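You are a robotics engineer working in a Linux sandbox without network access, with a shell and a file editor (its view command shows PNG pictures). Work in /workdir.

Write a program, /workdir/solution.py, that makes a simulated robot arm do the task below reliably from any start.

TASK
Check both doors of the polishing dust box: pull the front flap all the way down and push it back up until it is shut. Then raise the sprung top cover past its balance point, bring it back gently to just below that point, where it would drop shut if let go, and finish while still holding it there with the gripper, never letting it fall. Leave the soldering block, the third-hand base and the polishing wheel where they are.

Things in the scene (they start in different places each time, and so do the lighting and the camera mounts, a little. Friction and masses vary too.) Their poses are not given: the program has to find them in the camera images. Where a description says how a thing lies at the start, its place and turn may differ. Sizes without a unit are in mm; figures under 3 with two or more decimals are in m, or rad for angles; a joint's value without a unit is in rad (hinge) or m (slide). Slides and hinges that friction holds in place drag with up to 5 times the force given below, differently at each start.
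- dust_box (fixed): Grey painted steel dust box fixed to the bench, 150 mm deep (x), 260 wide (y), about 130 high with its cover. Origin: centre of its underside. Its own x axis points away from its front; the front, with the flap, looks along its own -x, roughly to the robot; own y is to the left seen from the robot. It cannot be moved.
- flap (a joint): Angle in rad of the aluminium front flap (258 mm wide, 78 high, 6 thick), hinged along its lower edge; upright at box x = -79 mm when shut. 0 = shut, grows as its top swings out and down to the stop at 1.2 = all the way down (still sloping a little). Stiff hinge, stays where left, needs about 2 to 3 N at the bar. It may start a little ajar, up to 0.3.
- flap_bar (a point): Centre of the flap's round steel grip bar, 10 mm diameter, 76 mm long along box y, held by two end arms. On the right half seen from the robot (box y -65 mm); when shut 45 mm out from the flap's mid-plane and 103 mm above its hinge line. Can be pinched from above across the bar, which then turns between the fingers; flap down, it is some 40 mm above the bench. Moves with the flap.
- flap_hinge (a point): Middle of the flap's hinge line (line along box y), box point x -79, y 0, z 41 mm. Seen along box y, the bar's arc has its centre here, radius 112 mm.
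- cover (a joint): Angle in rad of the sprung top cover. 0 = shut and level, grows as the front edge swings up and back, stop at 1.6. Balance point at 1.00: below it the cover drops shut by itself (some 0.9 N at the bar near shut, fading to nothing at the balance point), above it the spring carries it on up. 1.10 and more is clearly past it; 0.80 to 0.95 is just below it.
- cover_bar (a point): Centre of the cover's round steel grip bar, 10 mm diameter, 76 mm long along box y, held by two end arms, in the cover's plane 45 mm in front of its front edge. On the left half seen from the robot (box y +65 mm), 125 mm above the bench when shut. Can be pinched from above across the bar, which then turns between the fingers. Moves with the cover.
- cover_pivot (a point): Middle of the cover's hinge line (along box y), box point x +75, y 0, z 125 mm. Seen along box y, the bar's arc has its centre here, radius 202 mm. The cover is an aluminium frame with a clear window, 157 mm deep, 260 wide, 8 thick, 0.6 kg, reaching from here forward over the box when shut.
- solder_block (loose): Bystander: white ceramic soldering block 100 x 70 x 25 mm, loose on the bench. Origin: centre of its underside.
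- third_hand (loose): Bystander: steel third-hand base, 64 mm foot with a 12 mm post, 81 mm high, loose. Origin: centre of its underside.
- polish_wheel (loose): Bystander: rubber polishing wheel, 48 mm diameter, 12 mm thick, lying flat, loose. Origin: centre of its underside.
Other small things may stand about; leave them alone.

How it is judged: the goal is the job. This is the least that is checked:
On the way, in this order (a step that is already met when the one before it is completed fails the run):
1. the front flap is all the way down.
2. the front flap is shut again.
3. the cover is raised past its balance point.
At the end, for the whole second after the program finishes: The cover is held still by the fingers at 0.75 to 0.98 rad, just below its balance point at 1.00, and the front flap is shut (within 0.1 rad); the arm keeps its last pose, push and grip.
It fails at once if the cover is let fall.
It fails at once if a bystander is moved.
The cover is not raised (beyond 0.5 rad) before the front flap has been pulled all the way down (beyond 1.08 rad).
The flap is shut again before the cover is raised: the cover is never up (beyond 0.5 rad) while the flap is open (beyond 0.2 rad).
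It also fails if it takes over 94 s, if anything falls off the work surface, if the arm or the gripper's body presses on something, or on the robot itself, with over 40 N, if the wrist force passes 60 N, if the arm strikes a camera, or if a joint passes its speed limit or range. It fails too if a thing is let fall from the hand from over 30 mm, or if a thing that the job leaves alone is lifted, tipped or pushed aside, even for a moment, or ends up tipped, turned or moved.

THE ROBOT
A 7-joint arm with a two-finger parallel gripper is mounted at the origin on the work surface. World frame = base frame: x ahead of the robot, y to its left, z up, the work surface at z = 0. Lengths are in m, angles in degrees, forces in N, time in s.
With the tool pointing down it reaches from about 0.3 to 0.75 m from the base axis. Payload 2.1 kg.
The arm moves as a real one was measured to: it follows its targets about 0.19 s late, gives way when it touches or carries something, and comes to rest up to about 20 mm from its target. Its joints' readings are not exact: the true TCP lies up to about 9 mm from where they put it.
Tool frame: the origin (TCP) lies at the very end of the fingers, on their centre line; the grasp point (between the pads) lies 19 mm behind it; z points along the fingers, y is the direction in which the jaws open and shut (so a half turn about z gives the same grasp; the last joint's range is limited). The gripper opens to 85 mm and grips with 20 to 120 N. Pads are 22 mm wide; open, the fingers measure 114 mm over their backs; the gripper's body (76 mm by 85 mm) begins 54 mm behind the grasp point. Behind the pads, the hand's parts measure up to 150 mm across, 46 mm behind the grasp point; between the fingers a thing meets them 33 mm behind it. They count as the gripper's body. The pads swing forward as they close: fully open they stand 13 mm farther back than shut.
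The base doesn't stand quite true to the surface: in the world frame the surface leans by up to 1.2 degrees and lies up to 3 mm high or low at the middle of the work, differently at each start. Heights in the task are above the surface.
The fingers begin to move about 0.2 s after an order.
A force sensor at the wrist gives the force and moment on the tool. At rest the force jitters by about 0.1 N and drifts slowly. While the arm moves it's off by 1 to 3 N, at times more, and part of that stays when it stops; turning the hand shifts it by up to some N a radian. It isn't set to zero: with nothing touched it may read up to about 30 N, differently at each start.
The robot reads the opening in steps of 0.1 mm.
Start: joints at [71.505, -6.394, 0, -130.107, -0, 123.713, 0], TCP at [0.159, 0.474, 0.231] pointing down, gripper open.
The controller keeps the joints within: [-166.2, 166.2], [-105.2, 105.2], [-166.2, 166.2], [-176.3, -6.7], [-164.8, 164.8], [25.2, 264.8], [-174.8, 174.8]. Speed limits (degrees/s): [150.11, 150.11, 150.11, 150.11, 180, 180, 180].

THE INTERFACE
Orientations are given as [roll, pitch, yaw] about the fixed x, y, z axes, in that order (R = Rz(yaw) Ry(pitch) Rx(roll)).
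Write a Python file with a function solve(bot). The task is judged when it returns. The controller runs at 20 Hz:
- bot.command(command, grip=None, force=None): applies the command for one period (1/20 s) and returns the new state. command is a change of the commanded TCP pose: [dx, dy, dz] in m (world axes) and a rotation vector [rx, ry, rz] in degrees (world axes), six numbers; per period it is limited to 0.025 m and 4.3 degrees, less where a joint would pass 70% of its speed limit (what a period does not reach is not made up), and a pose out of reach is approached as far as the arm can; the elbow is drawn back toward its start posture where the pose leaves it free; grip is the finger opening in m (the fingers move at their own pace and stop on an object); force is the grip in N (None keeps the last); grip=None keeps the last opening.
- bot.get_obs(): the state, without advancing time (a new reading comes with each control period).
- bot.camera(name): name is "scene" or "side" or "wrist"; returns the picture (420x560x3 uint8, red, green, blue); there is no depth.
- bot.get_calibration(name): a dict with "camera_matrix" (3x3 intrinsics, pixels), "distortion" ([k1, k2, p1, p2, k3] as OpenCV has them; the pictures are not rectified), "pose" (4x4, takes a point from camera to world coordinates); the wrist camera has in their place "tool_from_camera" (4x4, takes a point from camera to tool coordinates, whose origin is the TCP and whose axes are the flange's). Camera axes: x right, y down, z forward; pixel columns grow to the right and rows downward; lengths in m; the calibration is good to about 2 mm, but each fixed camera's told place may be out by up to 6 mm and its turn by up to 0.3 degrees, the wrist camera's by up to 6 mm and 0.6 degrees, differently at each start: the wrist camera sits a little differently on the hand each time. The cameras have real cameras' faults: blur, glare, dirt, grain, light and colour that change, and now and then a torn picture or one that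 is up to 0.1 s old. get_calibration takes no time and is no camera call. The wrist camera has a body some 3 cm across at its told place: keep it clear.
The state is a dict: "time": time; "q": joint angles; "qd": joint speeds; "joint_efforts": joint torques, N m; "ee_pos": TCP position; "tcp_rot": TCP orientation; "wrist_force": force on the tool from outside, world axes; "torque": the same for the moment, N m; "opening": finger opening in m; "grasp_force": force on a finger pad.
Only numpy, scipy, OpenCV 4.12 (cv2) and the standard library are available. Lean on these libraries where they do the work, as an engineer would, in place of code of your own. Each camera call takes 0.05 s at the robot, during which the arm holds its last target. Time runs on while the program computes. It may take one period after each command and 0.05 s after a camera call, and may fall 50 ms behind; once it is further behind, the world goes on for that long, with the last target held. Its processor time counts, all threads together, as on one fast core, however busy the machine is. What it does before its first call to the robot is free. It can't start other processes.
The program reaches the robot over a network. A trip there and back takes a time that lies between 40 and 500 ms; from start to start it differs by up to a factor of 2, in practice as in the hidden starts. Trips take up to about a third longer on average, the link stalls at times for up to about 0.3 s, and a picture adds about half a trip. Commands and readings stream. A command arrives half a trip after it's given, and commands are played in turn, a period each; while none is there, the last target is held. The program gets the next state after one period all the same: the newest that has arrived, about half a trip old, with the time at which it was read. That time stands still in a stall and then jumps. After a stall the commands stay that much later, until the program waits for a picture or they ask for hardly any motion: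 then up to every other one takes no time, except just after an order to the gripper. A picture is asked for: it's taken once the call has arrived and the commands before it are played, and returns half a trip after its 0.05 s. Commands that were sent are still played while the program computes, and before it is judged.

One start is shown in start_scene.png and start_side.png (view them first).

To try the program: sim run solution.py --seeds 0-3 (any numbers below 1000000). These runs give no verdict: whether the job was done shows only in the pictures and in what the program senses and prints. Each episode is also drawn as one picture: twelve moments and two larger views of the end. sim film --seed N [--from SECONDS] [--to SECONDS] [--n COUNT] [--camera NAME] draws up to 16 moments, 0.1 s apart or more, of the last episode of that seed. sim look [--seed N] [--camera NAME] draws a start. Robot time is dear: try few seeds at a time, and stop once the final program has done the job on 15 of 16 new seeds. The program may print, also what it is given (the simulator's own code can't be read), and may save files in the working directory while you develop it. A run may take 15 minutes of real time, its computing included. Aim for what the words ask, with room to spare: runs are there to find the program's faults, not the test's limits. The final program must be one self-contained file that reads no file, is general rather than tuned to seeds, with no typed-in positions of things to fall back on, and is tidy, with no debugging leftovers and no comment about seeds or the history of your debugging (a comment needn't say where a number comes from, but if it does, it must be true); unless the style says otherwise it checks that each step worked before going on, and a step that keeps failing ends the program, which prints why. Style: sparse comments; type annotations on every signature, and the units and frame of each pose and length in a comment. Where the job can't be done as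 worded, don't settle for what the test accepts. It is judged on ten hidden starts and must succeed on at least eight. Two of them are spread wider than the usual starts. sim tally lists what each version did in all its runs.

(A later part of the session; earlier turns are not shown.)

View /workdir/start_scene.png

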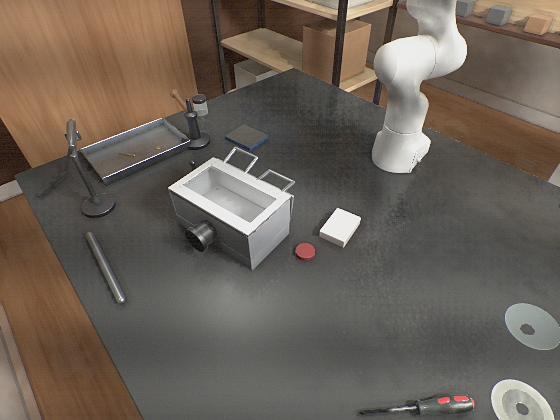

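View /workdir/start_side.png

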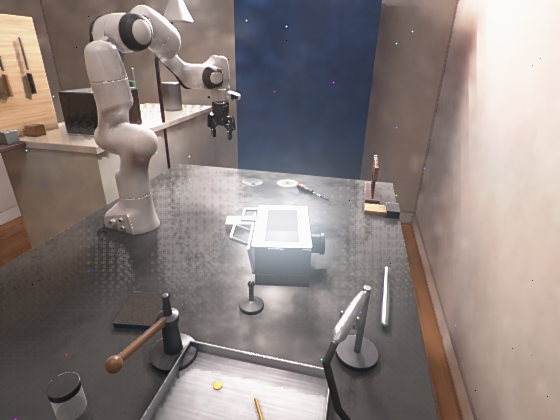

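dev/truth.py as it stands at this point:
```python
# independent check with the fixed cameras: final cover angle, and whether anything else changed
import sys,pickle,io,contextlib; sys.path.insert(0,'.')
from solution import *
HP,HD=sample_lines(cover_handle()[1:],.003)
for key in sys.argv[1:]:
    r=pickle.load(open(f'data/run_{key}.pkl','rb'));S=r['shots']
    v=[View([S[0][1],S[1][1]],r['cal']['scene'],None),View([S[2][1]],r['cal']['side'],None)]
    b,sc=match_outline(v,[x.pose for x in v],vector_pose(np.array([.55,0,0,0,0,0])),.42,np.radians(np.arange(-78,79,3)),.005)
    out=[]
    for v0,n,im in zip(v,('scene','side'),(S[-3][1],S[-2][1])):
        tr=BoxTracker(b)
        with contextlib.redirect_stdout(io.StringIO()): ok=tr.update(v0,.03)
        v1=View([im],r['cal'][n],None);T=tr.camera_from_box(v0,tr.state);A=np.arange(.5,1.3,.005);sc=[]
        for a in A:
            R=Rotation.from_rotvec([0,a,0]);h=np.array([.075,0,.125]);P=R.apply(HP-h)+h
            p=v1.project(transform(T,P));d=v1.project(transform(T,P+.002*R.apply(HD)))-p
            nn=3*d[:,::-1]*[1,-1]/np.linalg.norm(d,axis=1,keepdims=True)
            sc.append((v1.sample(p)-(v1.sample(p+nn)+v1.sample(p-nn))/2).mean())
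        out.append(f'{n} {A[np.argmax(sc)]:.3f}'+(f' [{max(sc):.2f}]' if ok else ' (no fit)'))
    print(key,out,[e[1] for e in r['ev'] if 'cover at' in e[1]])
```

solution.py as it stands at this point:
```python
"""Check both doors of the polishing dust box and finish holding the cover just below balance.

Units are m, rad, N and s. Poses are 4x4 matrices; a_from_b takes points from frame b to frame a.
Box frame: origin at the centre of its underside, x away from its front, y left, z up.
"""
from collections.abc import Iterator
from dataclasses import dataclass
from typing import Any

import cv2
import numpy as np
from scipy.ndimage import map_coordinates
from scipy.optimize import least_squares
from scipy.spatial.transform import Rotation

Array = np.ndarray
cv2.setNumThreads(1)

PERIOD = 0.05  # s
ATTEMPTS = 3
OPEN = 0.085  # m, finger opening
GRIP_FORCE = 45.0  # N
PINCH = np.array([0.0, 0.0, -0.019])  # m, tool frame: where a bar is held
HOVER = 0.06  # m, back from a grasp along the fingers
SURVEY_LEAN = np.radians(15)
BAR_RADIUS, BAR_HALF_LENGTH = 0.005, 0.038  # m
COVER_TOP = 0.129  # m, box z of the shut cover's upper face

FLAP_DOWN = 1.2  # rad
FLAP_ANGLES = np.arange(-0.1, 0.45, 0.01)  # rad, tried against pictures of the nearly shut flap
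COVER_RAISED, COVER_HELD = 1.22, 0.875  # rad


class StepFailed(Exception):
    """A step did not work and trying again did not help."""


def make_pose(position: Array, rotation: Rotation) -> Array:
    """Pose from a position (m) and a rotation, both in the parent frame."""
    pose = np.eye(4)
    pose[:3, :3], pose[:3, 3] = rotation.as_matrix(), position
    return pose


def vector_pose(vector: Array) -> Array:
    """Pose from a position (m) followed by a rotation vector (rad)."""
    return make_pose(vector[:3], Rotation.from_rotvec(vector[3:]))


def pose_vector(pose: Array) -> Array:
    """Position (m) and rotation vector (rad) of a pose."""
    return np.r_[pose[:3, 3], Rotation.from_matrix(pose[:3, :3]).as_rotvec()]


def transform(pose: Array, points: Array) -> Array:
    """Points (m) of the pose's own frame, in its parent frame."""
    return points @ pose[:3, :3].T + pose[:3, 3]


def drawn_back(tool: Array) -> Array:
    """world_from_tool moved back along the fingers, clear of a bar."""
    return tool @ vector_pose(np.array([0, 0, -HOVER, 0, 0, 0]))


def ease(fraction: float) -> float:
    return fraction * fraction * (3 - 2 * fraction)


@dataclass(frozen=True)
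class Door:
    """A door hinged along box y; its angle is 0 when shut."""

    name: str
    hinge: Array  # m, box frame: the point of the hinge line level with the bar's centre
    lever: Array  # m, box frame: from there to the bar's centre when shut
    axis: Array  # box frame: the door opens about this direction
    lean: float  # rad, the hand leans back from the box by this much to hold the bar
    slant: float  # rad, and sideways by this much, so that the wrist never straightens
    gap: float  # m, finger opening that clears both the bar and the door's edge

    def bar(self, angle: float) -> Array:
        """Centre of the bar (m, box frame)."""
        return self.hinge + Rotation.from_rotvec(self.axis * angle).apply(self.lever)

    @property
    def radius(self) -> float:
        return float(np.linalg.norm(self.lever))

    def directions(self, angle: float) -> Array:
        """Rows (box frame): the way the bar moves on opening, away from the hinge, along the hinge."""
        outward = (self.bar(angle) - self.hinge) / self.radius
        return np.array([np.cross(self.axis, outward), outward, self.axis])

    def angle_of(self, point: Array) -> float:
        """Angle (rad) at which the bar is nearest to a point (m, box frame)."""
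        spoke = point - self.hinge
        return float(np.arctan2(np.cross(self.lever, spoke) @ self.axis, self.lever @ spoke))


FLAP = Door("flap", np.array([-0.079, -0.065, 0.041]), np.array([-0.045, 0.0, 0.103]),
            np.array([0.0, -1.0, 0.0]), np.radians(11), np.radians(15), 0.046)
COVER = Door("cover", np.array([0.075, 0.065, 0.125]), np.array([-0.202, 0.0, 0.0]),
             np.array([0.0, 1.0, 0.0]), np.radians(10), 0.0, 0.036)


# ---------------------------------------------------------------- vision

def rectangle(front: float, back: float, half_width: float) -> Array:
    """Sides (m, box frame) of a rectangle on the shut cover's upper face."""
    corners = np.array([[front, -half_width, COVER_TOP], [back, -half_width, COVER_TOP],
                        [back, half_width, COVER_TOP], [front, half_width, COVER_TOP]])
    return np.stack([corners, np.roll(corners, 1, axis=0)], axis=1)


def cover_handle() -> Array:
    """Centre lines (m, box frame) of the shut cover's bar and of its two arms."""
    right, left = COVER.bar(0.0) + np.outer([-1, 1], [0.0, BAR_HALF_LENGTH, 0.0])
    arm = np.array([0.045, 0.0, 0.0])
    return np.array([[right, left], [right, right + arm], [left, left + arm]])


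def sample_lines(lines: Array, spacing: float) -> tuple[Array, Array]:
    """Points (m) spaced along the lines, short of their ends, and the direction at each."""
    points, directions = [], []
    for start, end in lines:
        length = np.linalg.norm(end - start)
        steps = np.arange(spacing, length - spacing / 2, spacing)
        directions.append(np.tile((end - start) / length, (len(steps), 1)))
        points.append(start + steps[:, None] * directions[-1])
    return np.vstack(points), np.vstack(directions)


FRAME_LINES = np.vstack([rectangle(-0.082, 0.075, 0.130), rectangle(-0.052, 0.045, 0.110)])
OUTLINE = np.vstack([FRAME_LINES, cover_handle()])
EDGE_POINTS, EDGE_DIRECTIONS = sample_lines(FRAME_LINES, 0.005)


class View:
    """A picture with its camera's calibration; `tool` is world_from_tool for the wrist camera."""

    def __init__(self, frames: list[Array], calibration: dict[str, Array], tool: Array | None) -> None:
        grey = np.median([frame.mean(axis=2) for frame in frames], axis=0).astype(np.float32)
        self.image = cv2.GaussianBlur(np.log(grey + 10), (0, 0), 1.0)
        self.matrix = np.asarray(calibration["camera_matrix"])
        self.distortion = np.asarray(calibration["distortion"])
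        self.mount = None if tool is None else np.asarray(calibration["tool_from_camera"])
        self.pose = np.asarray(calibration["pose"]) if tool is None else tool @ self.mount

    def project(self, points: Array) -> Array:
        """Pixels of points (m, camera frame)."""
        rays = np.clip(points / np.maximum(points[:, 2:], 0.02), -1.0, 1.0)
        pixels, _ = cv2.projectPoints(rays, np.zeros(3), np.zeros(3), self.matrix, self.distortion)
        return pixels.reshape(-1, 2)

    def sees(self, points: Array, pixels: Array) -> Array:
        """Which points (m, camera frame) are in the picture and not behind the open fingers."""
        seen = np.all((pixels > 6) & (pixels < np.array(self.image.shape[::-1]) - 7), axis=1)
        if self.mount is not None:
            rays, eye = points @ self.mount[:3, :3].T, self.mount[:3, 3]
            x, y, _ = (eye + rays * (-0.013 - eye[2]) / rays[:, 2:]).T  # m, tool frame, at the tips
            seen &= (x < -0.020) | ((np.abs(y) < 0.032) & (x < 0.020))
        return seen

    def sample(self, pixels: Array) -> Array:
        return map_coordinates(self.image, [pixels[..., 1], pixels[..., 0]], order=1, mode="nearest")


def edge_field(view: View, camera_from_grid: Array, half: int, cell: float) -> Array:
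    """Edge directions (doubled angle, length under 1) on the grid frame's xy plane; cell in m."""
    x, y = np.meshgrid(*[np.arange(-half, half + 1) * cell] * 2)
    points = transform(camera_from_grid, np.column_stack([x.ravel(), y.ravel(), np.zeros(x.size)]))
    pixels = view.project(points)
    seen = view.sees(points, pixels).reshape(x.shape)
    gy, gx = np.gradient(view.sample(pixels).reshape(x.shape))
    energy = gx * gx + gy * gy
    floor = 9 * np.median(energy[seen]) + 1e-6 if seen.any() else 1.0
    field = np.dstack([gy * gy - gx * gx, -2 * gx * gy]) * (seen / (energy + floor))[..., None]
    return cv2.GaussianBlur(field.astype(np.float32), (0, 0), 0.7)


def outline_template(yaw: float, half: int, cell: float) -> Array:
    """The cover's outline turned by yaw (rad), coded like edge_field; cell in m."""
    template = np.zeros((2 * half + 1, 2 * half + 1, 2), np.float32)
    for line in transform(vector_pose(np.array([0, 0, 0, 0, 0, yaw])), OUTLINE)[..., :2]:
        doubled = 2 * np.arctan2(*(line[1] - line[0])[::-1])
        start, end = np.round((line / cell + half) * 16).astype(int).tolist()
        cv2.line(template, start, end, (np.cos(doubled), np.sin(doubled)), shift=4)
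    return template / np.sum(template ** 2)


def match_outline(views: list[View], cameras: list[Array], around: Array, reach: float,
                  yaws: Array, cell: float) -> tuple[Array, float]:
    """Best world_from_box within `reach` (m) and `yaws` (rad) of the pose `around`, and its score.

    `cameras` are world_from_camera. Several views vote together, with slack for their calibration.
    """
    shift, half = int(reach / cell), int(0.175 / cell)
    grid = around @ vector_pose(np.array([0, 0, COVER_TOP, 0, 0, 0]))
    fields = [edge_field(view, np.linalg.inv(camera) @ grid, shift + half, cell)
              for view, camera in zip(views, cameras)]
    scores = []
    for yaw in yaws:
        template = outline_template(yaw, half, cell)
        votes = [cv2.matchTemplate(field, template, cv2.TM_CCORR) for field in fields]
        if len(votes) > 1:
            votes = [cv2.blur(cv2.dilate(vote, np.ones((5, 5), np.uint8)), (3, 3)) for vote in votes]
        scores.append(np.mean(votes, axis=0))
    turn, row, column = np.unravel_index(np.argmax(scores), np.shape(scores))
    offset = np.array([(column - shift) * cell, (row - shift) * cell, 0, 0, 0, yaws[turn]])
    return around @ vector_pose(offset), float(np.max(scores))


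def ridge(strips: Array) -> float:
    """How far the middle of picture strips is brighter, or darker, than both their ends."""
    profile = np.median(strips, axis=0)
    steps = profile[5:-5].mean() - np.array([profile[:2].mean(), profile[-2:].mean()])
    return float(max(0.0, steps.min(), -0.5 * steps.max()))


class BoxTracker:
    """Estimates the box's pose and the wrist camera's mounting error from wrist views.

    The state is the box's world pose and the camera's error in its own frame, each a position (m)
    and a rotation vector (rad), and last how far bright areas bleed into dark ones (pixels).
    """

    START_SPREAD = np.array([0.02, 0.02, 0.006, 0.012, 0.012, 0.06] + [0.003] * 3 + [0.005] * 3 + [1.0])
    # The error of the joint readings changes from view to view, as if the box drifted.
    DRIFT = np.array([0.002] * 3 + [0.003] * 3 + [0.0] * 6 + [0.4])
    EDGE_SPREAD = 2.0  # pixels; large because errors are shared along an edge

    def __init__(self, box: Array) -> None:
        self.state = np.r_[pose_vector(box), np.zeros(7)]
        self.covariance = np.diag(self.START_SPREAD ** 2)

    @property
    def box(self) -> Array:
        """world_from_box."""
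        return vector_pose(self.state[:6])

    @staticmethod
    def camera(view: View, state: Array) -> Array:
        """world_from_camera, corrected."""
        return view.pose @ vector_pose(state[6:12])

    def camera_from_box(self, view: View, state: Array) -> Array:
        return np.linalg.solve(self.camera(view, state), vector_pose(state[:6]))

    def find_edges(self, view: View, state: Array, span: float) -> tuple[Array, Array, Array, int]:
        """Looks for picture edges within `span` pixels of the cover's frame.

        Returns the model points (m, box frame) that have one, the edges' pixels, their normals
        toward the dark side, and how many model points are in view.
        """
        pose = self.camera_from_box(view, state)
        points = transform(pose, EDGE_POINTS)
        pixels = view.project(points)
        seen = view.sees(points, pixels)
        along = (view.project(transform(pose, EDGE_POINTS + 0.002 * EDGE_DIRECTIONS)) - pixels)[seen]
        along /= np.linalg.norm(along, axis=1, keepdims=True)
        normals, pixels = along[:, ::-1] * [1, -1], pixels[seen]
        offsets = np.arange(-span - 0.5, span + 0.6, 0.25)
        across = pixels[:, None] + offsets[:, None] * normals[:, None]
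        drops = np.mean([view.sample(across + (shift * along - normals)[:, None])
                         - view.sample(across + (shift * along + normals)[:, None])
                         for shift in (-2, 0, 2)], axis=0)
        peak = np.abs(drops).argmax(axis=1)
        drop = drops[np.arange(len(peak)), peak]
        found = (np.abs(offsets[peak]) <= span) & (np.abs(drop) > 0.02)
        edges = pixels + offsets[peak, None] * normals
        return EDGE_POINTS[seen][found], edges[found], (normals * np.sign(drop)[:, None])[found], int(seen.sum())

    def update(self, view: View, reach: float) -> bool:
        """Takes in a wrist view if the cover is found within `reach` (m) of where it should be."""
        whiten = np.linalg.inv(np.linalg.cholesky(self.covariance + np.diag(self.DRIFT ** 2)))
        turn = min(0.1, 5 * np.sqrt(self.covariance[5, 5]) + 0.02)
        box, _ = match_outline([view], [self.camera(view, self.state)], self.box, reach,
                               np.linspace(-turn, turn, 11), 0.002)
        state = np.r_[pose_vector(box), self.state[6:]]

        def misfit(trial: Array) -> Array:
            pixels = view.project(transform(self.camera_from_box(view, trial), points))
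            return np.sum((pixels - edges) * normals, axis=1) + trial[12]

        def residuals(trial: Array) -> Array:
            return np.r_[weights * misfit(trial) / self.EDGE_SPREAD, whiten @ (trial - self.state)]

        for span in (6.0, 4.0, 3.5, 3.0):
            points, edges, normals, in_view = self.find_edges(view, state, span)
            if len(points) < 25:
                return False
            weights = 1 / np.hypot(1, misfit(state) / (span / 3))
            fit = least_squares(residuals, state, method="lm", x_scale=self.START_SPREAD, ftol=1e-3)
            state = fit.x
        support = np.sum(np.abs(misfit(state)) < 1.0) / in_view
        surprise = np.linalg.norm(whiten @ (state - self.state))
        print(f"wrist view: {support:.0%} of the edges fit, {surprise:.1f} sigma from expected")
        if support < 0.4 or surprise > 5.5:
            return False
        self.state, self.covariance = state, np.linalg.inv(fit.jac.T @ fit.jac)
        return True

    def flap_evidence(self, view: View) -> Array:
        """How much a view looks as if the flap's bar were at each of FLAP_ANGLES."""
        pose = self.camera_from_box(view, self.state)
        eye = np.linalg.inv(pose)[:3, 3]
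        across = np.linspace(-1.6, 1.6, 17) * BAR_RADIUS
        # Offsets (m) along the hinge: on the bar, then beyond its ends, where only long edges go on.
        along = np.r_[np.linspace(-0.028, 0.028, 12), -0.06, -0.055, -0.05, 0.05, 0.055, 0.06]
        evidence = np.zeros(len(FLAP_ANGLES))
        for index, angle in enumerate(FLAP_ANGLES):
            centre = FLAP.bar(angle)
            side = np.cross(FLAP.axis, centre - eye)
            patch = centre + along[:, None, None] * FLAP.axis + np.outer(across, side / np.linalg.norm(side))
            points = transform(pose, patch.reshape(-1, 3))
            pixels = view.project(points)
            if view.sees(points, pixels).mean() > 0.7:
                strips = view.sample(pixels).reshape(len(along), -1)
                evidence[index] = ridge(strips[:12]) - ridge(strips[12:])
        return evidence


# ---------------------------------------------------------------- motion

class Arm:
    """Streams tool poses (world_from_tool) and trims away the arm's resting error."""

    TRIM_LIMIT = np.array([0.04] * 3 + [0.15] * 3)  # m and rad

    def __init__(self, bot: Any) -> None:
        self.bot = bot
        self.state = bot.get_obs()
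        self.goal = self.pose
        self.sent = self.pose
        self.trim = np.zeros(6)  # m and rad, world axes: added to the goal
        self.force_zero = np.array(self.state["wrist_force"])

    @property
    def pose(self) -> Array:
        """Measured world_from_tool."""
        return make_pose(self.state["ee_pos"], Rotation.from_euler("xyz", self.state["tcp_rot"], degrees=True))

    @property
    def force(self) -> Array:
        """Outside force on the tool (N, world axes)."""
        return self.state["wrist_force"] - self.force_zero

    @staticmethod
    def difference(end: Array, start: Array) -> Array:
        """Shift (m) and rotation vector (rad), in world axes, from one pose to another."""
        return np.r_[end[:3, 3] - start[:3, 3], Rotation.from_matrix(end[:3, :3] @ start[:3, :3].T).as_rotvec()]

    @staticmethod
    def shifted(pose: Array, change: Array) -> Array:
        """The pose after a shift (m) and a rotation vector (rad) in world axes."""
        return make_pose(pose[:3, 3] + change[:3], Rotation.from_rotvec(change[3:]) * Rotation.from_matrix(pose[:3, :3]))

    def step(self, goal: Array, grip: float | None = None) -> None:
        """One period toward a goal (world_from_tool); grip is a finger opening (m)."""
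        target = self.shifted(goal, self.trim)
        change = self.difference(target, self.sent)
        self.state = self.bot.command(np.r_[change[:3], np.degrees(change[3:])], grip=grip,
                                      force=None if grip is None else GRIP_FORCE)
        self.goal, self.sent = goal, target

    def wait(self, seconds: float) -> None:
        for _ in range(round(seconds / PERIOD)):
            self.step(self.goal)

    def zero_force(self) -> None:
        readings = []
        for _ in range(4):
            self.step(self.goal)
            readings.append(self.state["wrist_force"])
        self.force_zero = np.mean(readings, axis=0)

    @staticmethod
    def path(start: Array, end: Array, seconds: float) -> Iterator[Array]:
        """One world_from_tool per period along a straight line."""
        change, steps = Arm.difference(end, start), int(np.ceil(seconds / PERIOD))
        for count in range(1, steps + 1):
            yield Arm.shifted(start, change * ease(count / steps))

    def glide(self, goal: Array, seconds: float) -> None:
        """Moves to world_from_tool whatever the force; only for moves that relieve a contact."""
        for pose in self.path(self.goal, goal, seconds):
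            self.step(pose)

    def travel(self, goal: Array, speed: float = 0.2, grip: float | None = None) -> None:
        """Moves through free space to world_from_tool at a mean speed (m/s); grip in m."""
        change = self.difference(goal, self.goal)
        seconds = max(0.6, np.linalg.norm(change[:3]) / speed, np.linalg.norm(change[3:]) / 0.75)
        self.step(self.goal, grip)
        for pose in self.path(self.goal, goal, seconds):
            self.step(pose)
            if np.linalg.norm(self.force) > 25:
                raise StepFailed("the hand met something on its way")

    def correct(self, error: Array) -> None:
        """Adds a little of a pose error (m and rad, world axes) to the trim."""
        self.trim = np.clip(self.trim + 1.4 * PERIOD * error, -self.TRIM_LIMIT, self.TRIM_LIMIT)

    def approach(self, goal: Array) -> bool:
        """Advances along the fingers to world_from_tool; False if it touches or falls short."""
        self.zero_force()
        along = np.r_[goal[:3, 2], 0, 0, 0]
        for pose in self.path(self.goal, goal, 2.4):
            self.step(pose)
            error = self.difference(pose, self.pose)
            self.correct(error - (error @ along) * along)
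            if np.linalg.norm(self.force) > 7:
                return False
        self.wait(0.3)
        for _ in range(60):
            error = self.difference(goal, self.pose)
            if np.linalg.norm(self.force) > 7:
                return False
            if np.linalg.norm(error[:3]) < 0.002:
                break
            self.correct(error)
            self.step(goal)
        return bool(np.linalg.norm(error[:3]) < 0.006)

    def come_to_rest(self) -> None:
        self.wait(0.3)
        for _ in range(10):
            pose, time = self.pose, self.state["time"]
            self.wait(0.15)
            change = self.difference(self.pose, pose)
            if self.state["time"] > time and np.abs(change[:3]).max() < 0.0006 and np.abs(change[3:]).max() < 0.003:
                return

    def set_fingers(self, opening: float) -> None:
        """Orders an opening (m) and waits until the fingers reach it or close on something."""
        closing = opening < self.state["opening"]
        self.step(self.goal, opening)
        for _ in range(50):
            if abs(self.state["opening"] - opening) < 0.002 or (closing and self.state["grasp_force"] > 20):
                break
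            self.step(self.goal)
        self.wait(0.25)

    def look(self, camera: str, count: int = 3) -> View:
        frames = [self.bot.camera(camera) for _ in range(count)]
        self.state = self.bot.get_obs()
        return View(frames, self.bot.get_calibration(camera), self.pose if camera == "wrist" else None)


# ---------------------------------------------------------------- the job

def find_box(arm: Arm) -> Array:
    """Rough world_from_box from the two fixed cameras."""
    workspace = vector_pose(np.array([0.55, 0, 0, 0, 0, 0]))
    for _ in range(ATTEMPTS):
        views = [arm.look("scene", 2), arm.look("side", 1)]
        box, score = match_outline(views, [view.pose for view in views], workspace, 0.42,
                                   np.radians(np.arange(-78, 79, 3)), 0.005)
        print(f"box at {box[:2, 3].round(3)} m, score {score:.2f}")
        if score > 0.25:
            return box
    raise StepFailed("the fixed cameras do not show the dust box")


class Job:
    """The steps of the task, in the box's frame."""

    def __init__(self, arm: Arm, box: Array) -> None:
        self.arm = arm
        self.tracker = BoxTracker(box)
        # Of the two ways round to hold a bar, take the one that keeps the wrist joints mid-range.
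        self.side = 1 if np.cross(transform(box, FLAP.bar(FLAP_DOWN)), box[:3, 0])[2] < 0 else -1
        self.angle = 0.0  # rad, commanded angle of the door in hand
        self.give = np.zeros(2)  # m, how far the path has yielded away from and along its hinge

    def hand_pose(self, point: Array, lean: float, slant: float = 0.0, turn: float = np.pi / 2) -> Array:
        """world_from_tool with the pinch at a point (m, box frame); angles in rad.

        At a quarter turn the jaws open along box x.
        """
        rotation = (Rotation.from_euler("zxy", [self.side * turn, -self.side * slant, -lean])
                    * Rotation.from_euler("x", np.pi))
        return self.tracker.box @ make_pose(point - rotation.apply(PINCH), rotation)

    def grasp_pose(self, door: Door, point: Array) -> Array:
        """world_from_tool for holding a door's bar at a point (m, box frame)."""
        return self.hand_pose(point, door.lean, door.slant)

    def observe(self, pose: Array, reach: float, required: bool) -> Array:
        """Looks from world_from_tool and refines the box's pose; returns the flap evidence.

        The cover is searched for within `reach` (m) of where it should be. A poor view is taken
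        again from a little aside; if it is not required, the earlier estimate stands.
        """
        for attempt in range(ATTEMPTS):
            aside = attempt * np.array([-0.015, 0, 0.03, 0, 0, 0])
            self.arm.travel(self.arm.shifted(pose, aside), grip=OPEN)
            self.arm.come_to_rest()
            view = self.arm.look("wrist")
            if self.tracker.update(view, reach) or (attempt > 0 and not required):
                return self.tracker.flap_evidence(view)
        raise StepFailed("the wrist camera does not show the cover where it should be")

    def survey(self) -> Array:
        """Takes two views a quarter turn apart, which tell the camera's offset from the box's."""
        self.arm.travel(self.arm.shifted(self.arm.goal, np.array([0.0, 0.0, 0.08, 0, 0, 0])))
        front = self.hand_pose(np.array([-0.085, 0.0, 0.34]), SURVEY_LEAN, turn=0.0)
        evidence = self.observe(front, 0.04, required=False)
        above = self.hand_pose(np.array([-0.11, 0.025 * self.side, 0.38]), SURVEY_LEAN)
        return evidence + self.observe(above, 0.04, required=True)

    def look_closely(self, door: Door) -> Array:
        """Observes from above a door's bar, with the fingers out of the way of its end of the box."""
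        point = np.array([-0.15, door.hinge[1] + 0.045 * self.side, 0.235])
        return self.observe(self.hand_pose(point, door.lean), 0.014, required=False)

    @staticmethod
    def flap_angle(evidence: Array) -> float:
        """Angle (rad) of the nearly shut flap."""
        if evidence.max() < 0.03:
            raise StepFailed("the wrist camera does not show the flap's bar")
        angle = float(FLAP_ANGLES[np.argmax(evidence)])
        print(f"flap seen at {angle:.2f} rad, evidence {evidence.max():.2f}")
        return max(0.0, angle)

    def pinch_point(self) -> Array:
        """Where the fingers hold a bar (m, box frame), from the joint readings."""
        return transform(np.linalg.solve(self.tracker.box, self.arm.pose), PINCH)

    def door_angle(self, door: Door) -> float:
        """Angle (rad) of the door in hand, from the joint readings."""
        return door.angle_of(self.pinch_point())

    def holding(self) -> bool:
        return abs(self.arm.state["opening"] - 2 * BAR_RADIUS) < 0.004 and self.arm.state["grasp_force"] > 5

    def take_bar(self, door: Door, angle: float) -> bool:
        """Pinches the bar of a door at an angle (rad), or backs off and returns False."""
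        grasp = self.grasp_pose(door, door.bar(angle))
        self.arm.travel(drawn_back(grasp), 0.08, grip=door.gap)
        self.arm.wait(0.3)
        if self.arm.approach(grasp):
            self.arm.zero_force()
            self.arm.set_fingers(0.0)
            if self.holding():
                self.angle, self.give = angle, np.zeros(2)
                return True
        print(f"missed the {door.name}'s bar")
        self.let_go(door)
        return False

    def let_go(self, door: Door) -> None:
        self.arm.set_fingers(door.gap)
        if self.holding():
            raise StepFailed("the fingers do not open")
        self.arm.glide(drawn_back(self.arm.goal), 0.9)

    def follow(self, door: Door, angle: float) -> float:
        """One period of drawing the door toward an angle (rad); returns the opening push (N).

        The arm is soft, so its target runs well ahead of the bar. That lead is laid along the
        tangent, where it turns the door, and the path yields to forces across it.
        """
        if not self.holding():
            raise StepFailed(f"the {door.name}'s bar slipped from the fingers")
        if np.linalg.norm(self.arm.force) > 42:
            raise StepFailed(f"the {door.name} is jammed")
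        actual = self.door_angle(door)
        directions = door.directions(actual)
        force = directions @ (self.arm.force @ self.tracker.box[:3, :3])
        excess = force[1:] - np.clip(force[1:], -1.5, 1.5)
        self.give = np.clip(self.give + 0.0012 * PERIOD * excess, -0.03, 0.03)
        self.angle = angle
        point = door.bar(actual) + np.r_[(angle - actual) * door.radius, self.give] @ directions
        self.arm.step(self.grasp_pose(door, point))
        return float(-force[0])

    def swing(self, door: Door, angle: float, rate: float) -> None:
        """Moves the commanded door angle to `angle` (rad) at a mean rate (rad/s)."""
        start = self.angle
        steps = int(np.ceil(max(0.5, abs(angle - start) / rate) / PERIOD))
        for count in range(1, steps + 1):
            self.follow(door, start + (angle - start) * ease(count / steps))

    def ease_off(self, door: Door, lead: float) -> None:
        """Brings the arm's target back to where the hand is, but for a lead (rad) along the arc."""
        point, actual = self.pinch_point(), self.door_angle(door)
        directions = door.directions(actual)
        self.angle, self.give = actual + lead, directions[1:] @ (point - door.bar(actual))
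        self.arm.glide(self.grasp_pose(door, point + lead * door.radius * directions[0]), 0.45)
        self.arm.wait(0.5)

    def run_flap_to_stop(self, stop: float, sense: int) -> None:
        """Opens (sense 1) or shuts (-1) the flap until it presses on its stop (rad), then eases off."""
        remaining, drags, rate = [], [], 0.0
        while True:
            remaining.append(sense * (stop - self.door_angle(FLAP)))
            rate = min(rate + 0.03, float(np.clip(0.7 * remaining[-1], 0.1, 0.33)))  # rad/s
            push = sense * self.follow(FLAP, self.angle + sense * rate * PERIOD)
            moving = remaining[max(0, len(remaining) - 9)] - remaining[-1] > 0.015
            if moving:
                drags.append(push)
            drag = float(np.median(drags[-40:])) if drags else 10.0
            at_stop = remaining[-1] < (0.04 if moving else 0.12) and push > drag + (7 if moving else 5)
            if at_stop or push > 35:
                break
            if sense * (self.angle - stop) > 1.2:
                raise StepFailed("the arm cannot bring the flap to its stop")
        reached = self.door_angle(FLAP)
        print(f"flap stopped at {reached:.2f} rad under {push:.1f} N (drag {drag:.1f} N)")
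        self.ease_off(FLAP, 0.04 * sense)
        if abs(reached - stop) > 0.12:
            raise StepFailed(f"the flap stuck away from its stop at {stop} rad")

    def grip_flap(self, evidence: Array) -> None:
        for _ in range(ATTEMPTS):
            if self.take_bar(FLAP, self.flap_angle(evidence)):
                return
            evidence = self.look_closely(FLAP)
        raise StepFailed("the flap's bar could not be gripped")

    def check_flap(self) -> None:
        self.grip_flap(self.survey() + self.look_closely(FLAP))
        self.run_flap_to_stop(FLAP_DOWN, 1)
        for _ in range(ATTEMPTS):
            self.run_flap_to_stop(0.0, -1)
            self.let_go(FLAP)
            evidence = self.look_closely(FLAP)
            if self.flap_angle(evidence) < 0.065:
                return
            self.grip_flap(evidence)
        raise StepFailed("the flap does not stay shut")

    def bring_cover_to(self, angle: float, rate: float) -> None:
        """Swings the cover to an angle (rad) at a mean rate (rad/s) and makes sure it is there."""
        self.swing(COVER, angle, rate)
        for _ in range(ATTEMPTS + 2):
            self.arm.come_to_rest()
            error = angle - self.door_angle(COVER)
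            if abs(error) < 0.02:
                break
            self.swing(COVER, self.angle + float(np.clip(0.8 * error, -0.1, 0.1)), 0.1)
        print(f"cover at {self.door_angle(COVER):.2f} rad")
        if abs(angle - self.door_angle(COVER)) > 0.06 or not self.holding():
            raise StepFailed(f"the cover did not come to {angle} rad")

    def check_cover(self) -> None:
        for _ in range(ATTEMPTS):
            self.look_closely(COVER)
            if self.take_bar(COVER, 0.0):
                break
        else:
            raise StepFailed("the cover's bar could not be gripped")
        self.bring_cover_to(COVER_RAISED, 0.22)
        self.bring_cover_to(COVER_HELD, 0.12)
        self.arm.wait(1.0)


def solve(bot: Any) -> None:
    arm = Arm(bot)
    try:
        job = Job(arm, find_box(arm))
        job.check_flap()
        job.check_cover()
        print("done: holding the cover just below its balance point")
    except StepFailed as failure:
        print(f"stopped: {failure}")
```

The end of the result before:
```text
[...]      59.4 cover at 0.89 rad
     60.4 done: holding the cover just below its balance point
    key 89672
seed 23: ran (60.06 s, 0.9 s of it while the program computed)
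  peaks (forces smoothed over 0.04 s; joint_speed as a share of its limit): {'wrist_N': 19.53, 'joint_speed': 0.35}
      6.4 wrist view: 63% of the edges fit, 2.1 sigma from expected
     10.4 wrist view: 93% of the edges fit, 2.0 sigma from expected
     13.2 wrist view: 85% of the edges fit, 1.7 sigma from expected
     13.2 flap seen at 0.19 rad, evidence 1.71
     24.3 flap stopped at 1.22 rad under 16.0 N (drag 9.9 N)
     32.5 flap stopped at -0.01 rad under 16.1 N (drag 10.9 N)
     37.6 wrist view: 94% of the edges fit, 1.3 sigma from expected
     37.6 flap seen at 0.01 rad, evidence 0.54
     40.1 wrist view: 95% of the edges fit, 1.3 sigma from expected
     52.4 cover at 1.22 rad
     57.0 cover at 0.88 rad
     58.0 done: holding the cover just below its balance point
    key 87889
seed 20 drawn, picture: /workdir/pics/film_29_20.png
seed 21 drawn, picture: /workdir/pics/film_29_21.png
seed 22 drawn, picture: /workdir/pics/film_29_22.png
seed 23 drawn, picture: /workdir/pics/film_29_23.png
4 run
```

```bash
cd /workdir; python3 - <<'EOF'
s=open('solution.py').read()
def rep(a,b,n=1):
    global s
    assert s.count(a)==n,(a,s.count(a))
    s=s.replace(a,b)
rep("GRIP_FORCE = 45.0  # N\n","GRIP_FORCE = 45.0  # N\nTOUCH_FORCE, BUMP_FORCE, JAM_FORCE = 7.0, 25.0, 42.0  # N at the wrist: approach, travel, door in hand\n")
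rep("np.radians(15)\nBAR","np.radians(15)  # rad, the hand's lean for the views from high up\nBAR")
rep("np.linalg.norm(self.force) > 7:","np.linalg.norm(self.force) > TOUCH_FORCE:",2)
rep("np.linalg.norm(self.force) > 25:","np.linalg.norm(self.force) > BUMP_FORCE:")
rep("np.linalg.norm(self.arm.force) > 42:","np.linalg.norm(self.arm.force) > JAM_FORCE:")
rep("if at_stop or push > 35:","if at_stop or push > JAM_FORCE - 7:")
rep("(0.04 if moving else 0.12)","(0.04 if moving else 0.08)")
rep("    def radius(self) -> float:\n",'    def radius(self) -> float:\n        """Of the bar\'s arc (m)."""\n')
rep("arm = np.array([0.045, 0.0, 0.0])","arm = np.array([0.045, 0.0, 0.0])  # m, box frame: from the bar to the cover's edge")
rep("FRAME_LINES = np","# m, box frame: the cover's outer edge and its window\nFRAME_LINES = np")
rep("        return EDGE_POINTS[seen][found], edges[found], (normals * np.sign(drop)[:, None])[found], int(seen.sum())",
    "        darkward = normals * np.sign(drop)[:, None]\n        return EDGE_POINTS[seen][found], edges[found], darkward[found], int(seen.sum())")
rep('''        return make_pose(self.state["ee_pos"], Rotation.from_euler("xyz", self.state["tcp_rot"], degrees=True))''',
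    '''        rotation = Rotation.from_euler("xyz", self.state["tcp_rot"], degrees=True)
        return make_pose(self.state["ee_pos"], rotation)''')
rep('''        return np.r_[end[:3, 3] - start[:3, 3], Rotation.from_matrix(end[:3, :3] @ start[:3, :3].T).as_rotvec()]''',
    '''        turn = Rotation.from_matrix(end[:3, :3] @ start[:3, :3].T)
        return np.r_[end[:3, 3] - start[:3, 3], turn.as_rotvec()]''')
rep('''        return make_pose(pose[:3, 3] + change[:3], Rotation.from_rotvec(change[3:]) * Rotation.from_matrix(pose[:3, :3]))''',
    '''        rotation = Rotation.from_rotvec(change[3:]) * Rotation.from_matrix(pose[:3, :3])
        return make_pose(pose[:3, 3] + change[:3], rotation)''')
rep('''            change = self.difference(self.pose, pose)
            if self.state["time"] > time and np.abs(change[:3]).max() < 0.0006 and np.abs(change[3:]).max() < 0.003:''',
'''            change = np.abs(self.difference(self.pose, pose))  # m and rad, world axes
            if self.state["time"] > time and change[:3].max() < 0.0006 and change[3:].max() < 0.003:''')
rep("        self.goal = self.pose\n        self.sent = self.pose\n","        self.goal = self.pose  # world_from_tool wanted\n        self.sent = self.pose  # world_from_tool commanded, with the trim\n")
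rep("    workspace = vector_pose(np.array([0.55, 0, 0, 0, 0, 0]))\n","    middle, reach = vector_pose(np.array([0.55, 0, 0, 0, 0, 0])), 0.42  # m, world: the arm's work area\n")
rep("workspace, 0.42,","middle, reach,")
rep("aside = attempt * np.array([-0.015, 0, 0.03, 0, 0, 0])","aside = attempt * np.array([-0.015, 0, 0.03, 0, 0, 0])  # m, world axes")
rep('''        self.arm.travel(self.arm.shifted(self.arm.goal, np.array([0.0, 0.0, 0.08, 0, 0, 0])))
        front = self.hand_pose(np.array([-0.085, 0.0, 0.34]), SURVEY_LEAN, turn=0.0)
        evidence = self.observe(front, 0.04, required=False)
        above = self.hand_pose(np.array([-0.11, 0.025 * self.side, 0.38]), SURVEY_LEAN)
        return evidence + self.observe(above, 0.04, required=True)
''','''        rise = np.array([0, 0, 0.08, 0, 0, 0])  # m, world axes
        first, second = np.array([[-0.085, 0.0, 0.34], [-0.11, 0.025 * self.side, 0.38]])  # m, box frame
        self.arm.travel(self.arm.shifted(self.arm.goal, rise))
        evidence = self.observe(self.hand_pose(first, SURVEY_LEAN, turn=0.0), 0.04, required=False)
        return evidence + self.observe(self.hand_pose(second, SURVEY_LEAN), 0.04, required=True)
''')
rep("0.045 * self.side, 0.235])","0.045 * self.side, 0.235])  # m, box frame")
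rep("across = np.linspace(-1.6, 1.6, 17) * BAR_RADIUS","across = np.linspace(-1.6, 1.6, 17) * BAR_RADIUS  # m, across the bar as the camera sees it")
rep("        remaining, drags, rate = [], [], 0.0\n","        remaining, drags, rate = [], [], 0.0  # rad to go, N while moving, rad/s\n")
rep("0.1, 0.33)))  # rad/s","0.1, 0.33)))")
rep("def __init__(self, arm: Arm, box: Array) -> None:\n","def __init__(self, arm: Arm, box: Array) -> None:\n        \"\"\"`box` is the rough world_from_box.\"\"\"\n")
open('solution.py','w').write(s)
EOF
cat > dev/fault.py <<'EOF'

_gp=Job.grasp_pose; _tk=Job.take_bar; _n={'flap':0,'cover':0}
def _take(self,door,angle):
    _n[door.name]+=1
    off=np.array([-.024 if door is FLAP else -.035,0,0]) if _n[door.name]==1 else 0
    Job.grasp_pose=lambda s,d,p:_gp(s,d,p+off)
    try: return _tk(self,door,angle)
    finally: Job.grasp_pose=_gp
Job.take_bar=_take
EOF
cat solution.py dev/fault.py dev/tail.py > dev/faulty.py; sim run dev/faulty.py --seeds 4; python3 dev/truth.py 88189 89270 89672 87889; awk 'length>110{print FNR": "length}' solution.py
```

```bash
cd /workdir; sim film --seed 22 --from 20 --to 36 --n 8 --camera wrist
```

```text
seed 4: ran (70.75 s, 0.93 s of it while the program computed)
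  peaks (forces smoothed over 0.04 s; joint_speed as a share of its limit): {'wrist_N': 16.55, 'joint_speed': 0.34}
  printed:
      0.9 box at [ 0.62  -0.075] m, score 0.41
      6.7 wrist view: 84% of the edges fit, 1.2 sigma from expected
     10.2 wrist view: 84% of the edges fit, 1.4 sigma from expected
     12.4 wrist view: 98% of the edges fit, 2.5 sigma from expected
     12.4 flap seen at 0.18 rad, evidence 1.94
     15.5 missed the flap's bar
     18.8 wrist view: 96% of the edges fit, 0.5 sigma from expected
     18.8 flap seen at 0.18 rad, evidence 0.71
     28.8 flap stopped at 1.22 rad under 12.8 N (drag 5.5 N)
     36.4 flap stopped at -0.00 rad under 11.8 N (drag 6.6 N)
     41.6 wrist view: 97% of the edges fit, 1.1 sigma from expected
     41.6 flap seen at 0.01 rad, evidence 0.81
     44.0 wrist view: 78% of the edges fit, 2.1 sigma from expected
     48.1 missed the cover's bar
     51.6 wrist view: 74% of the edges fit, 1.3 sigma from expected
     63.4 cover at 1.20 rad
     67.7 cover at 0.89 rad
     68.7 done: holding the cover just below its balance point
    key 90222
seed 4 drawn, picture: /workdir/pics/film_30_4.png
1 run
88189 ['scene 0.860 [0.33]', 'side 0.635 [0.14]'] ['cover at 1.22 rad', 'cover at 0.89 rad']
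89270 ['scene 1.020 [0.06]', 'side 0.910 [0.24]'] ['cover at 1.21 rad', 'cover at 0.88 rad']
89672 ['scene 0.885 [0.19]', 'side 0.505 [0.15]'] ['cover at 1.21 rad', 'cover at 0.89 rad']
87889 ['scene 0.935 [0.14]', 'side 0.905 [0.29]'] ['cover at 1.22 rad', 'cover at 0.88 rad']
```

```text
picture: /workdir/pics/part_1_22.png
```

View /workdir/pics/part_1_22.png

```bash
cd /workdir; cat > dev/overlay.py <<'EOF'
import sys,pickle,io,contextlib; sys.path.insert(0,'.')
from solution import *
tiles=[]
for key in sys.argv[1:]:
    r=pickle.load(open(f'data/run_{key}.pkl','rb'));S=r['shots']
    v=[View([S[0][1],S[1][1]],r['cal']['scene'],None),View([S[2][1]],r['cal']['side'],None)]
    b,sc=match_outline(v,[x.pose for x in v],vector_pose(np.array([.55,0,0,0,0,0])),.42,np.radians(np.arange(-78,79,3)),.005)
    tr=BoxTracker(b)
    with contextlib.redirect_stdout(io.StringIO()): tr.update(v[1],.03)
    T=tr.camera_from_box(v[1],tr.state);c=v[1].project(transform(T,np.array([[-.02,0,.19]])))[0].astype(int)-60
    im=cv2.resize(S[-2][1][c[1]:c[1]+120,c[0]:c[0]+120,::-1],None,fx=4,fy=4,interpolation=cv2.INTER_CUBIC)
    for a,col in((.75,(0,0,255)),(.875,(0,200,0)),(.98,(255,0,0))):
        h=np.array([.075,0,.125]);P=Rotation.from_rotvec([0,a,0]).apply(np.c_[np.linspace(-.082,.06,9),np.full(9,-.13),np.full(9,.125)]-h)+h
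        for p in (v[1].project(transform(T,P))-c+.5)*4: cv2.circle(im,(int(p[0]),int(p[1])),2,col,-1)
    tiles.append(im)
cv2.imwrite('m.png',np.vstack([np.hstack(tiles[i:i+4]) for i in range(0,len(tiles),4)]))
EOF
python3 dev/overlay.py 88189 89270 89672 87889 87877 88258 86421 90222
```

View /workdir/m.png

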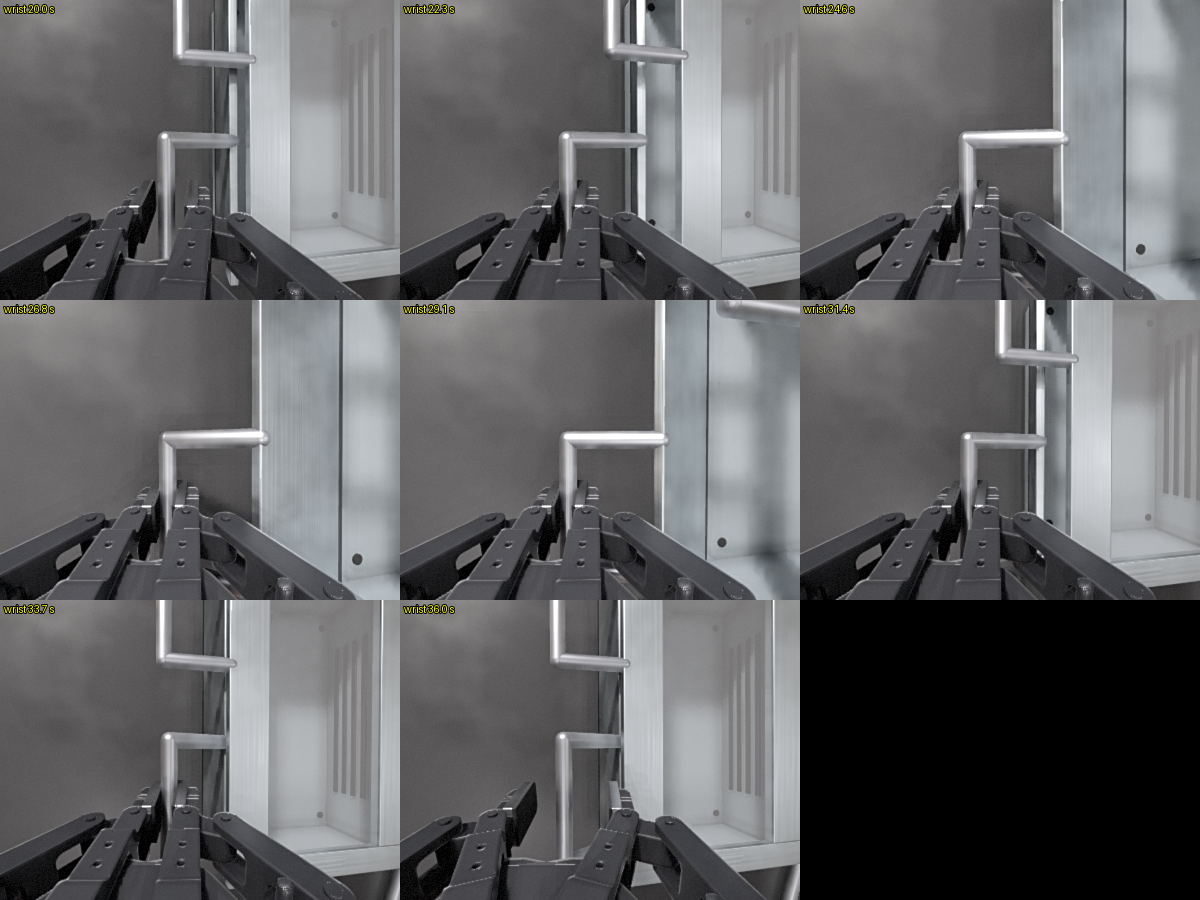

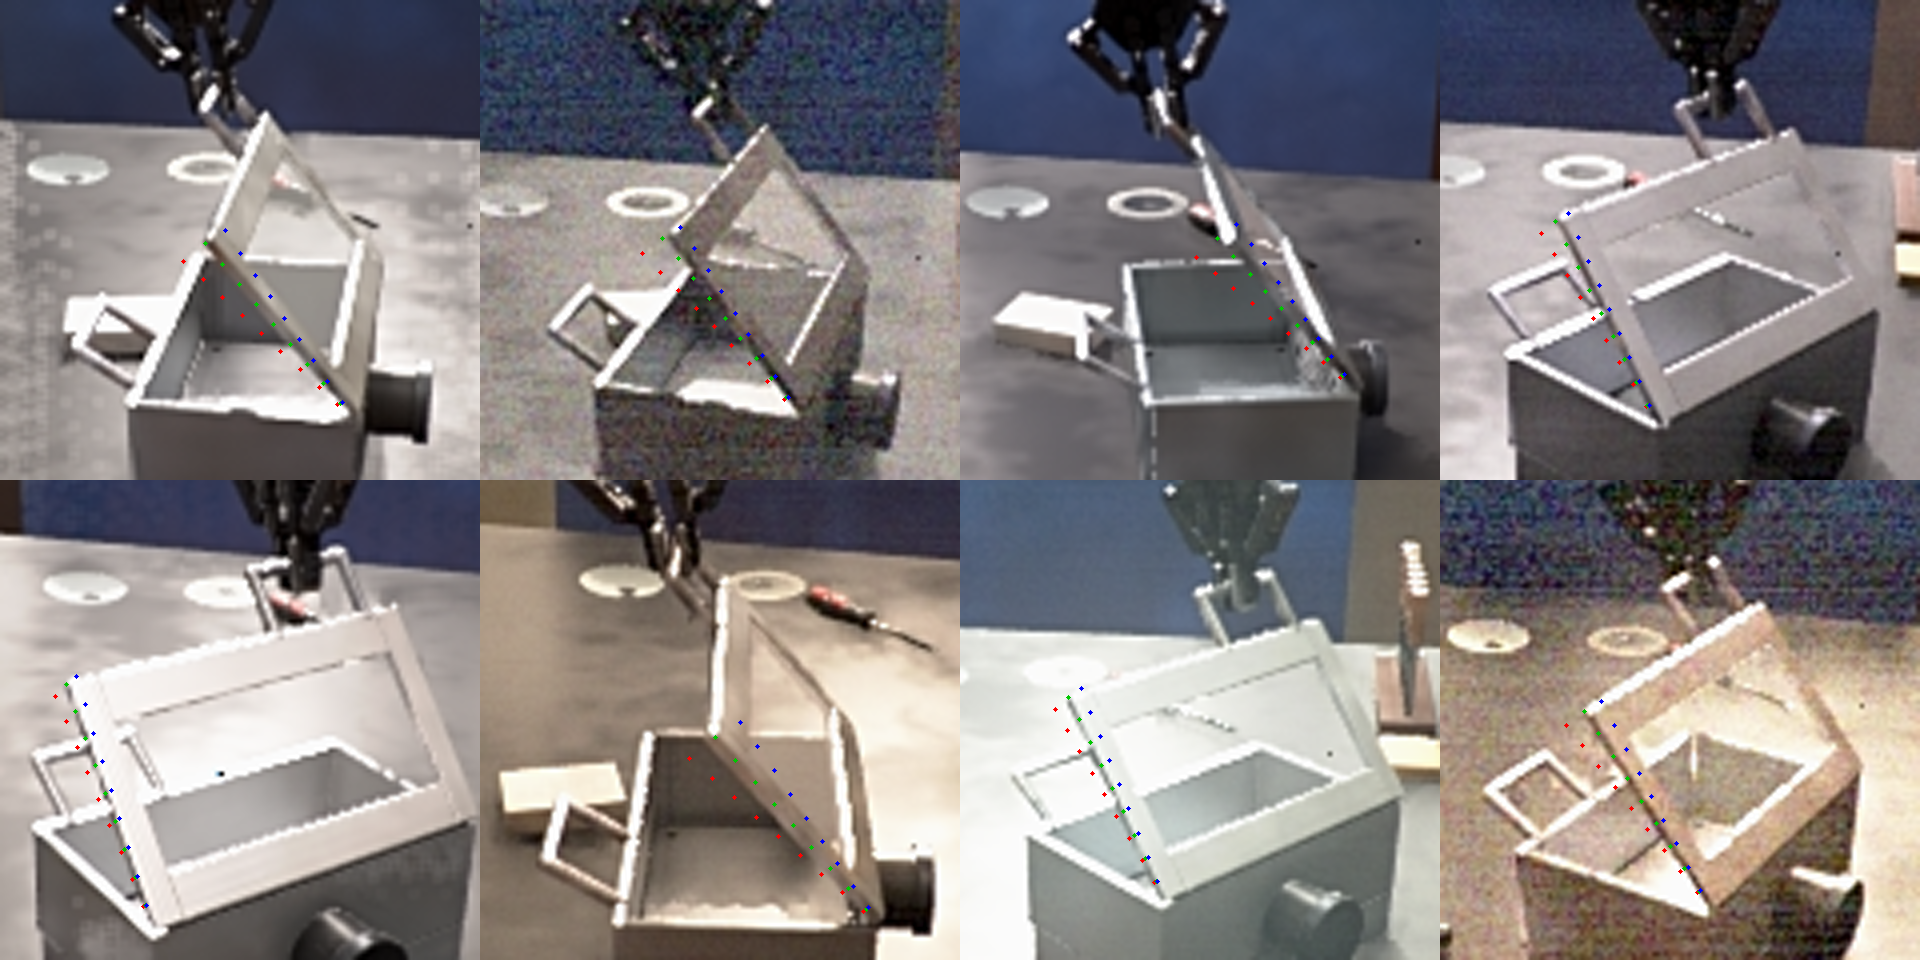

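```bash
cd /workdir; sed -i 's/COVER_HELD = 1.22, 0.875/COVER_HELD = 1.22, 0.86/' solution.py; md5sum solution.py; sim run solution.py --seeds 100-107 > a.log; grep -v -e printed -e 'wrist view' a.log; grep 'wrist view' a.log | awk '{print $3,$8}' | sort -n | head -4
```

```text
dbf76c1b849cda73b3a5db6145695997  solution.py
seed 100: ran (59.98 s, 0.95 s of it while the program computed)
  peaks (forces smoothed over 0.04 s; joint_speed as a share of its limit): {'wrist_N': 15.15, 'joint_speed': 0.34}
    box at [ 0.645 -0.01 ] m, score 0.60
    flap seen at 0.29 rad, evidence 1.53
    flap stopped at 1.19 rad under 15.2 N (drag 6.7 N)
    flap stopped at -0.02 rad under 12.8 N (drag 7.6 N)
    flap seen at -0.00 rad, evidence 0.58
    cover at 1.22 rad
    cover at 0.87 rad
    done: holding the cover just below its balance point
seed 101: ran (58.34 s, 0.85 s of it while the program computed)
  peaks (forces smoothed over 0.04 s; joint_speed as a share of its limit): {'wrist_N': 20.92, 'joint_speed': 0.32}
    box at [ 0.625 -0.045] m, score 0.50
    flap seen at 0.08 rad, evidence 2.02
    flap stopped at 1.21 rad under 19.0 N (drag 11.4 N)
    flap stopped at -0.02 rad under 17.5 N (drag 12.4 N)
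    flap seen at -0.00 rad, evidence 0.69
    cover at 1.21 rad
    cover at 0.87 rad
    done: holding the cover just below its balance point
seed 102: ran (58.06 s, 0.97 s of it while the program computed)
  peaks (forces smoothed over 0.04 s; joint_speed as a share of its limit): {'wrist_N': 18.69, 'joint_speed': 0.35}
    box at [ 0.625 -0.09 ] m, score 0.48
    flap seen at 0.20 rad, evidence 1.35
    flap stopped at 1.22 rad under 16.5 N (drag 9.4 N)
    flap stopped at 0.00 rad under 15.5 N (drag 10.5 N)
    flap seen at 0.01 rad, evidence 0.36
    cover at 1.20 rad
    cover at 0.87 rad
    done: holding the cover just below its balance point
seed 103: ran (55.76 s, 0.97 s of it while the program computed)
  peaks (forces smoothed over 0.04 s; joint_speed as a share of its limit): {'wrist_N': 15.91, 'joint_speed': 0.33}
    box at [ 0.605 -0.19 ] m, score 0.37
    flap seen at 0.25 rad, evidence 1.76
    flap stopped at 1.18 rad under 14.9 N (drag 6.1 N)
    flap stopped at -0.01 rad under 12.2 N (drag 7.2 N)
    flap seen at 0.01 rad, evidence 0.67
    cover at 1.22 rad
    cover at 0.87 rad
    done: holding the cover just below its balance point
seed 104: ran (60.03 s, 0.84 s of it while the program computed)
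  peaks (forces smoothed over 0.04 s; joint_speed as a share of its limit): {'wrist_N': 22.54, 'joint_speed': 0.35}
    box at [ 0.655 -0.03 ] m, score 0.60
    flap seen at 0.11 rad, evidence 1.82
    flap stopped at 1.22 rad under 18.0 N (drag 11.8 N)
    flap stopped at -0.00 rad under 17.1 N (drag 12.0 N)
    flap seen at -0.00 rad, evidence 0.77
    cover at 1.20 rad
    cover at 0.87 rad
    done: holding the cover just below its balance point
seed 105: ran (58.13 s, 0.95 s of it while the program computed)
  peaks (forces smoothed over 0.04 s; joint_speed as a share of its limit): {'wrist_N': 21.15, 'joint_speed': 0.33}
    box at [0.58  0.175] m, score 0.45
    flap seen at 0.11 rad, evidence 1.89
    flap stopped at 1.21 rad under 21.1 N (drag 9.1 N)
    flap stopped at -0.02 rad under 15.6 N (drag 10.4 N)
    flap seen at -0.00 rad, evidence 0.74
    cover at 1.22 rad
    cover at 0.87 rad
    done: holding the cover just below its balance point
seed 106: ran (57.22 s, 0.86 s of it while the program computed)
  peaks (forces smoothed over 0.04 s; joint_speed as a share of its limit): {'wrist_N': 22.82, 'joint_speed': 0.31}
    box at [ 0.55  -0.085] m, score 0.58
    flap seen at 0.29 rad, evidence 2.29
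    flap stopped at 1.19 rad under 20.6 N (drag 8.1 N)
    flap stopped at -0.01 rad under 14.1 N (drag 9.0 N)
    flap seen at -0.00 rad, evidence 1.00
    cover at 1.21 rad
    cover at 0.87 rad
    done: holding the cover just below its balance point
seed 107: ran (63.17 s, 1.07 s of it while the program computed)
  peaks (forces smoothed over 0.04 s; joint_speed as a share of its limit): {'wrist_N': 20.67, 'joint_speed': 0.33}
    box at [ 0.605 -0.015] m, score 0.56
    flap seen at 0.14 rad, evidence 2.01
    flap stopped at 1.22 rad under 21.1 N (drag 9.7 N)
    flap stopped at -0.01 rad under 15.7 N (drag 10.6 N)
    flap seen at 0.01 rad, evidence 0.85
    cover at 1.22 rad
    cover at 0.87 rad
    done: holding the cover just below its balance point
seed 100 drawn, picture: /workdir/pics/film_38_100.png
seed 101 drawn, picture: /workdir/pics/film_38_101.png
seed 102 drawn, picture: /workdir/pics/film_38_102.png
seed 103 drawn, picture: /workdir/pics/film_38_103.png
seed 104 drawn, picture: /workdir/pics/film_38_104.png
seed 105 drawn, picture: /workdir/pics/film_38_105.png
seed 106 drawn, picture: /workdir/pics/film_38_106.png
seed 107 drawn, picture: /workdir/pics/film_38_107.png
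8 run
80% 2.0
82% 1.3
85% 1.6
88% 1.2
```

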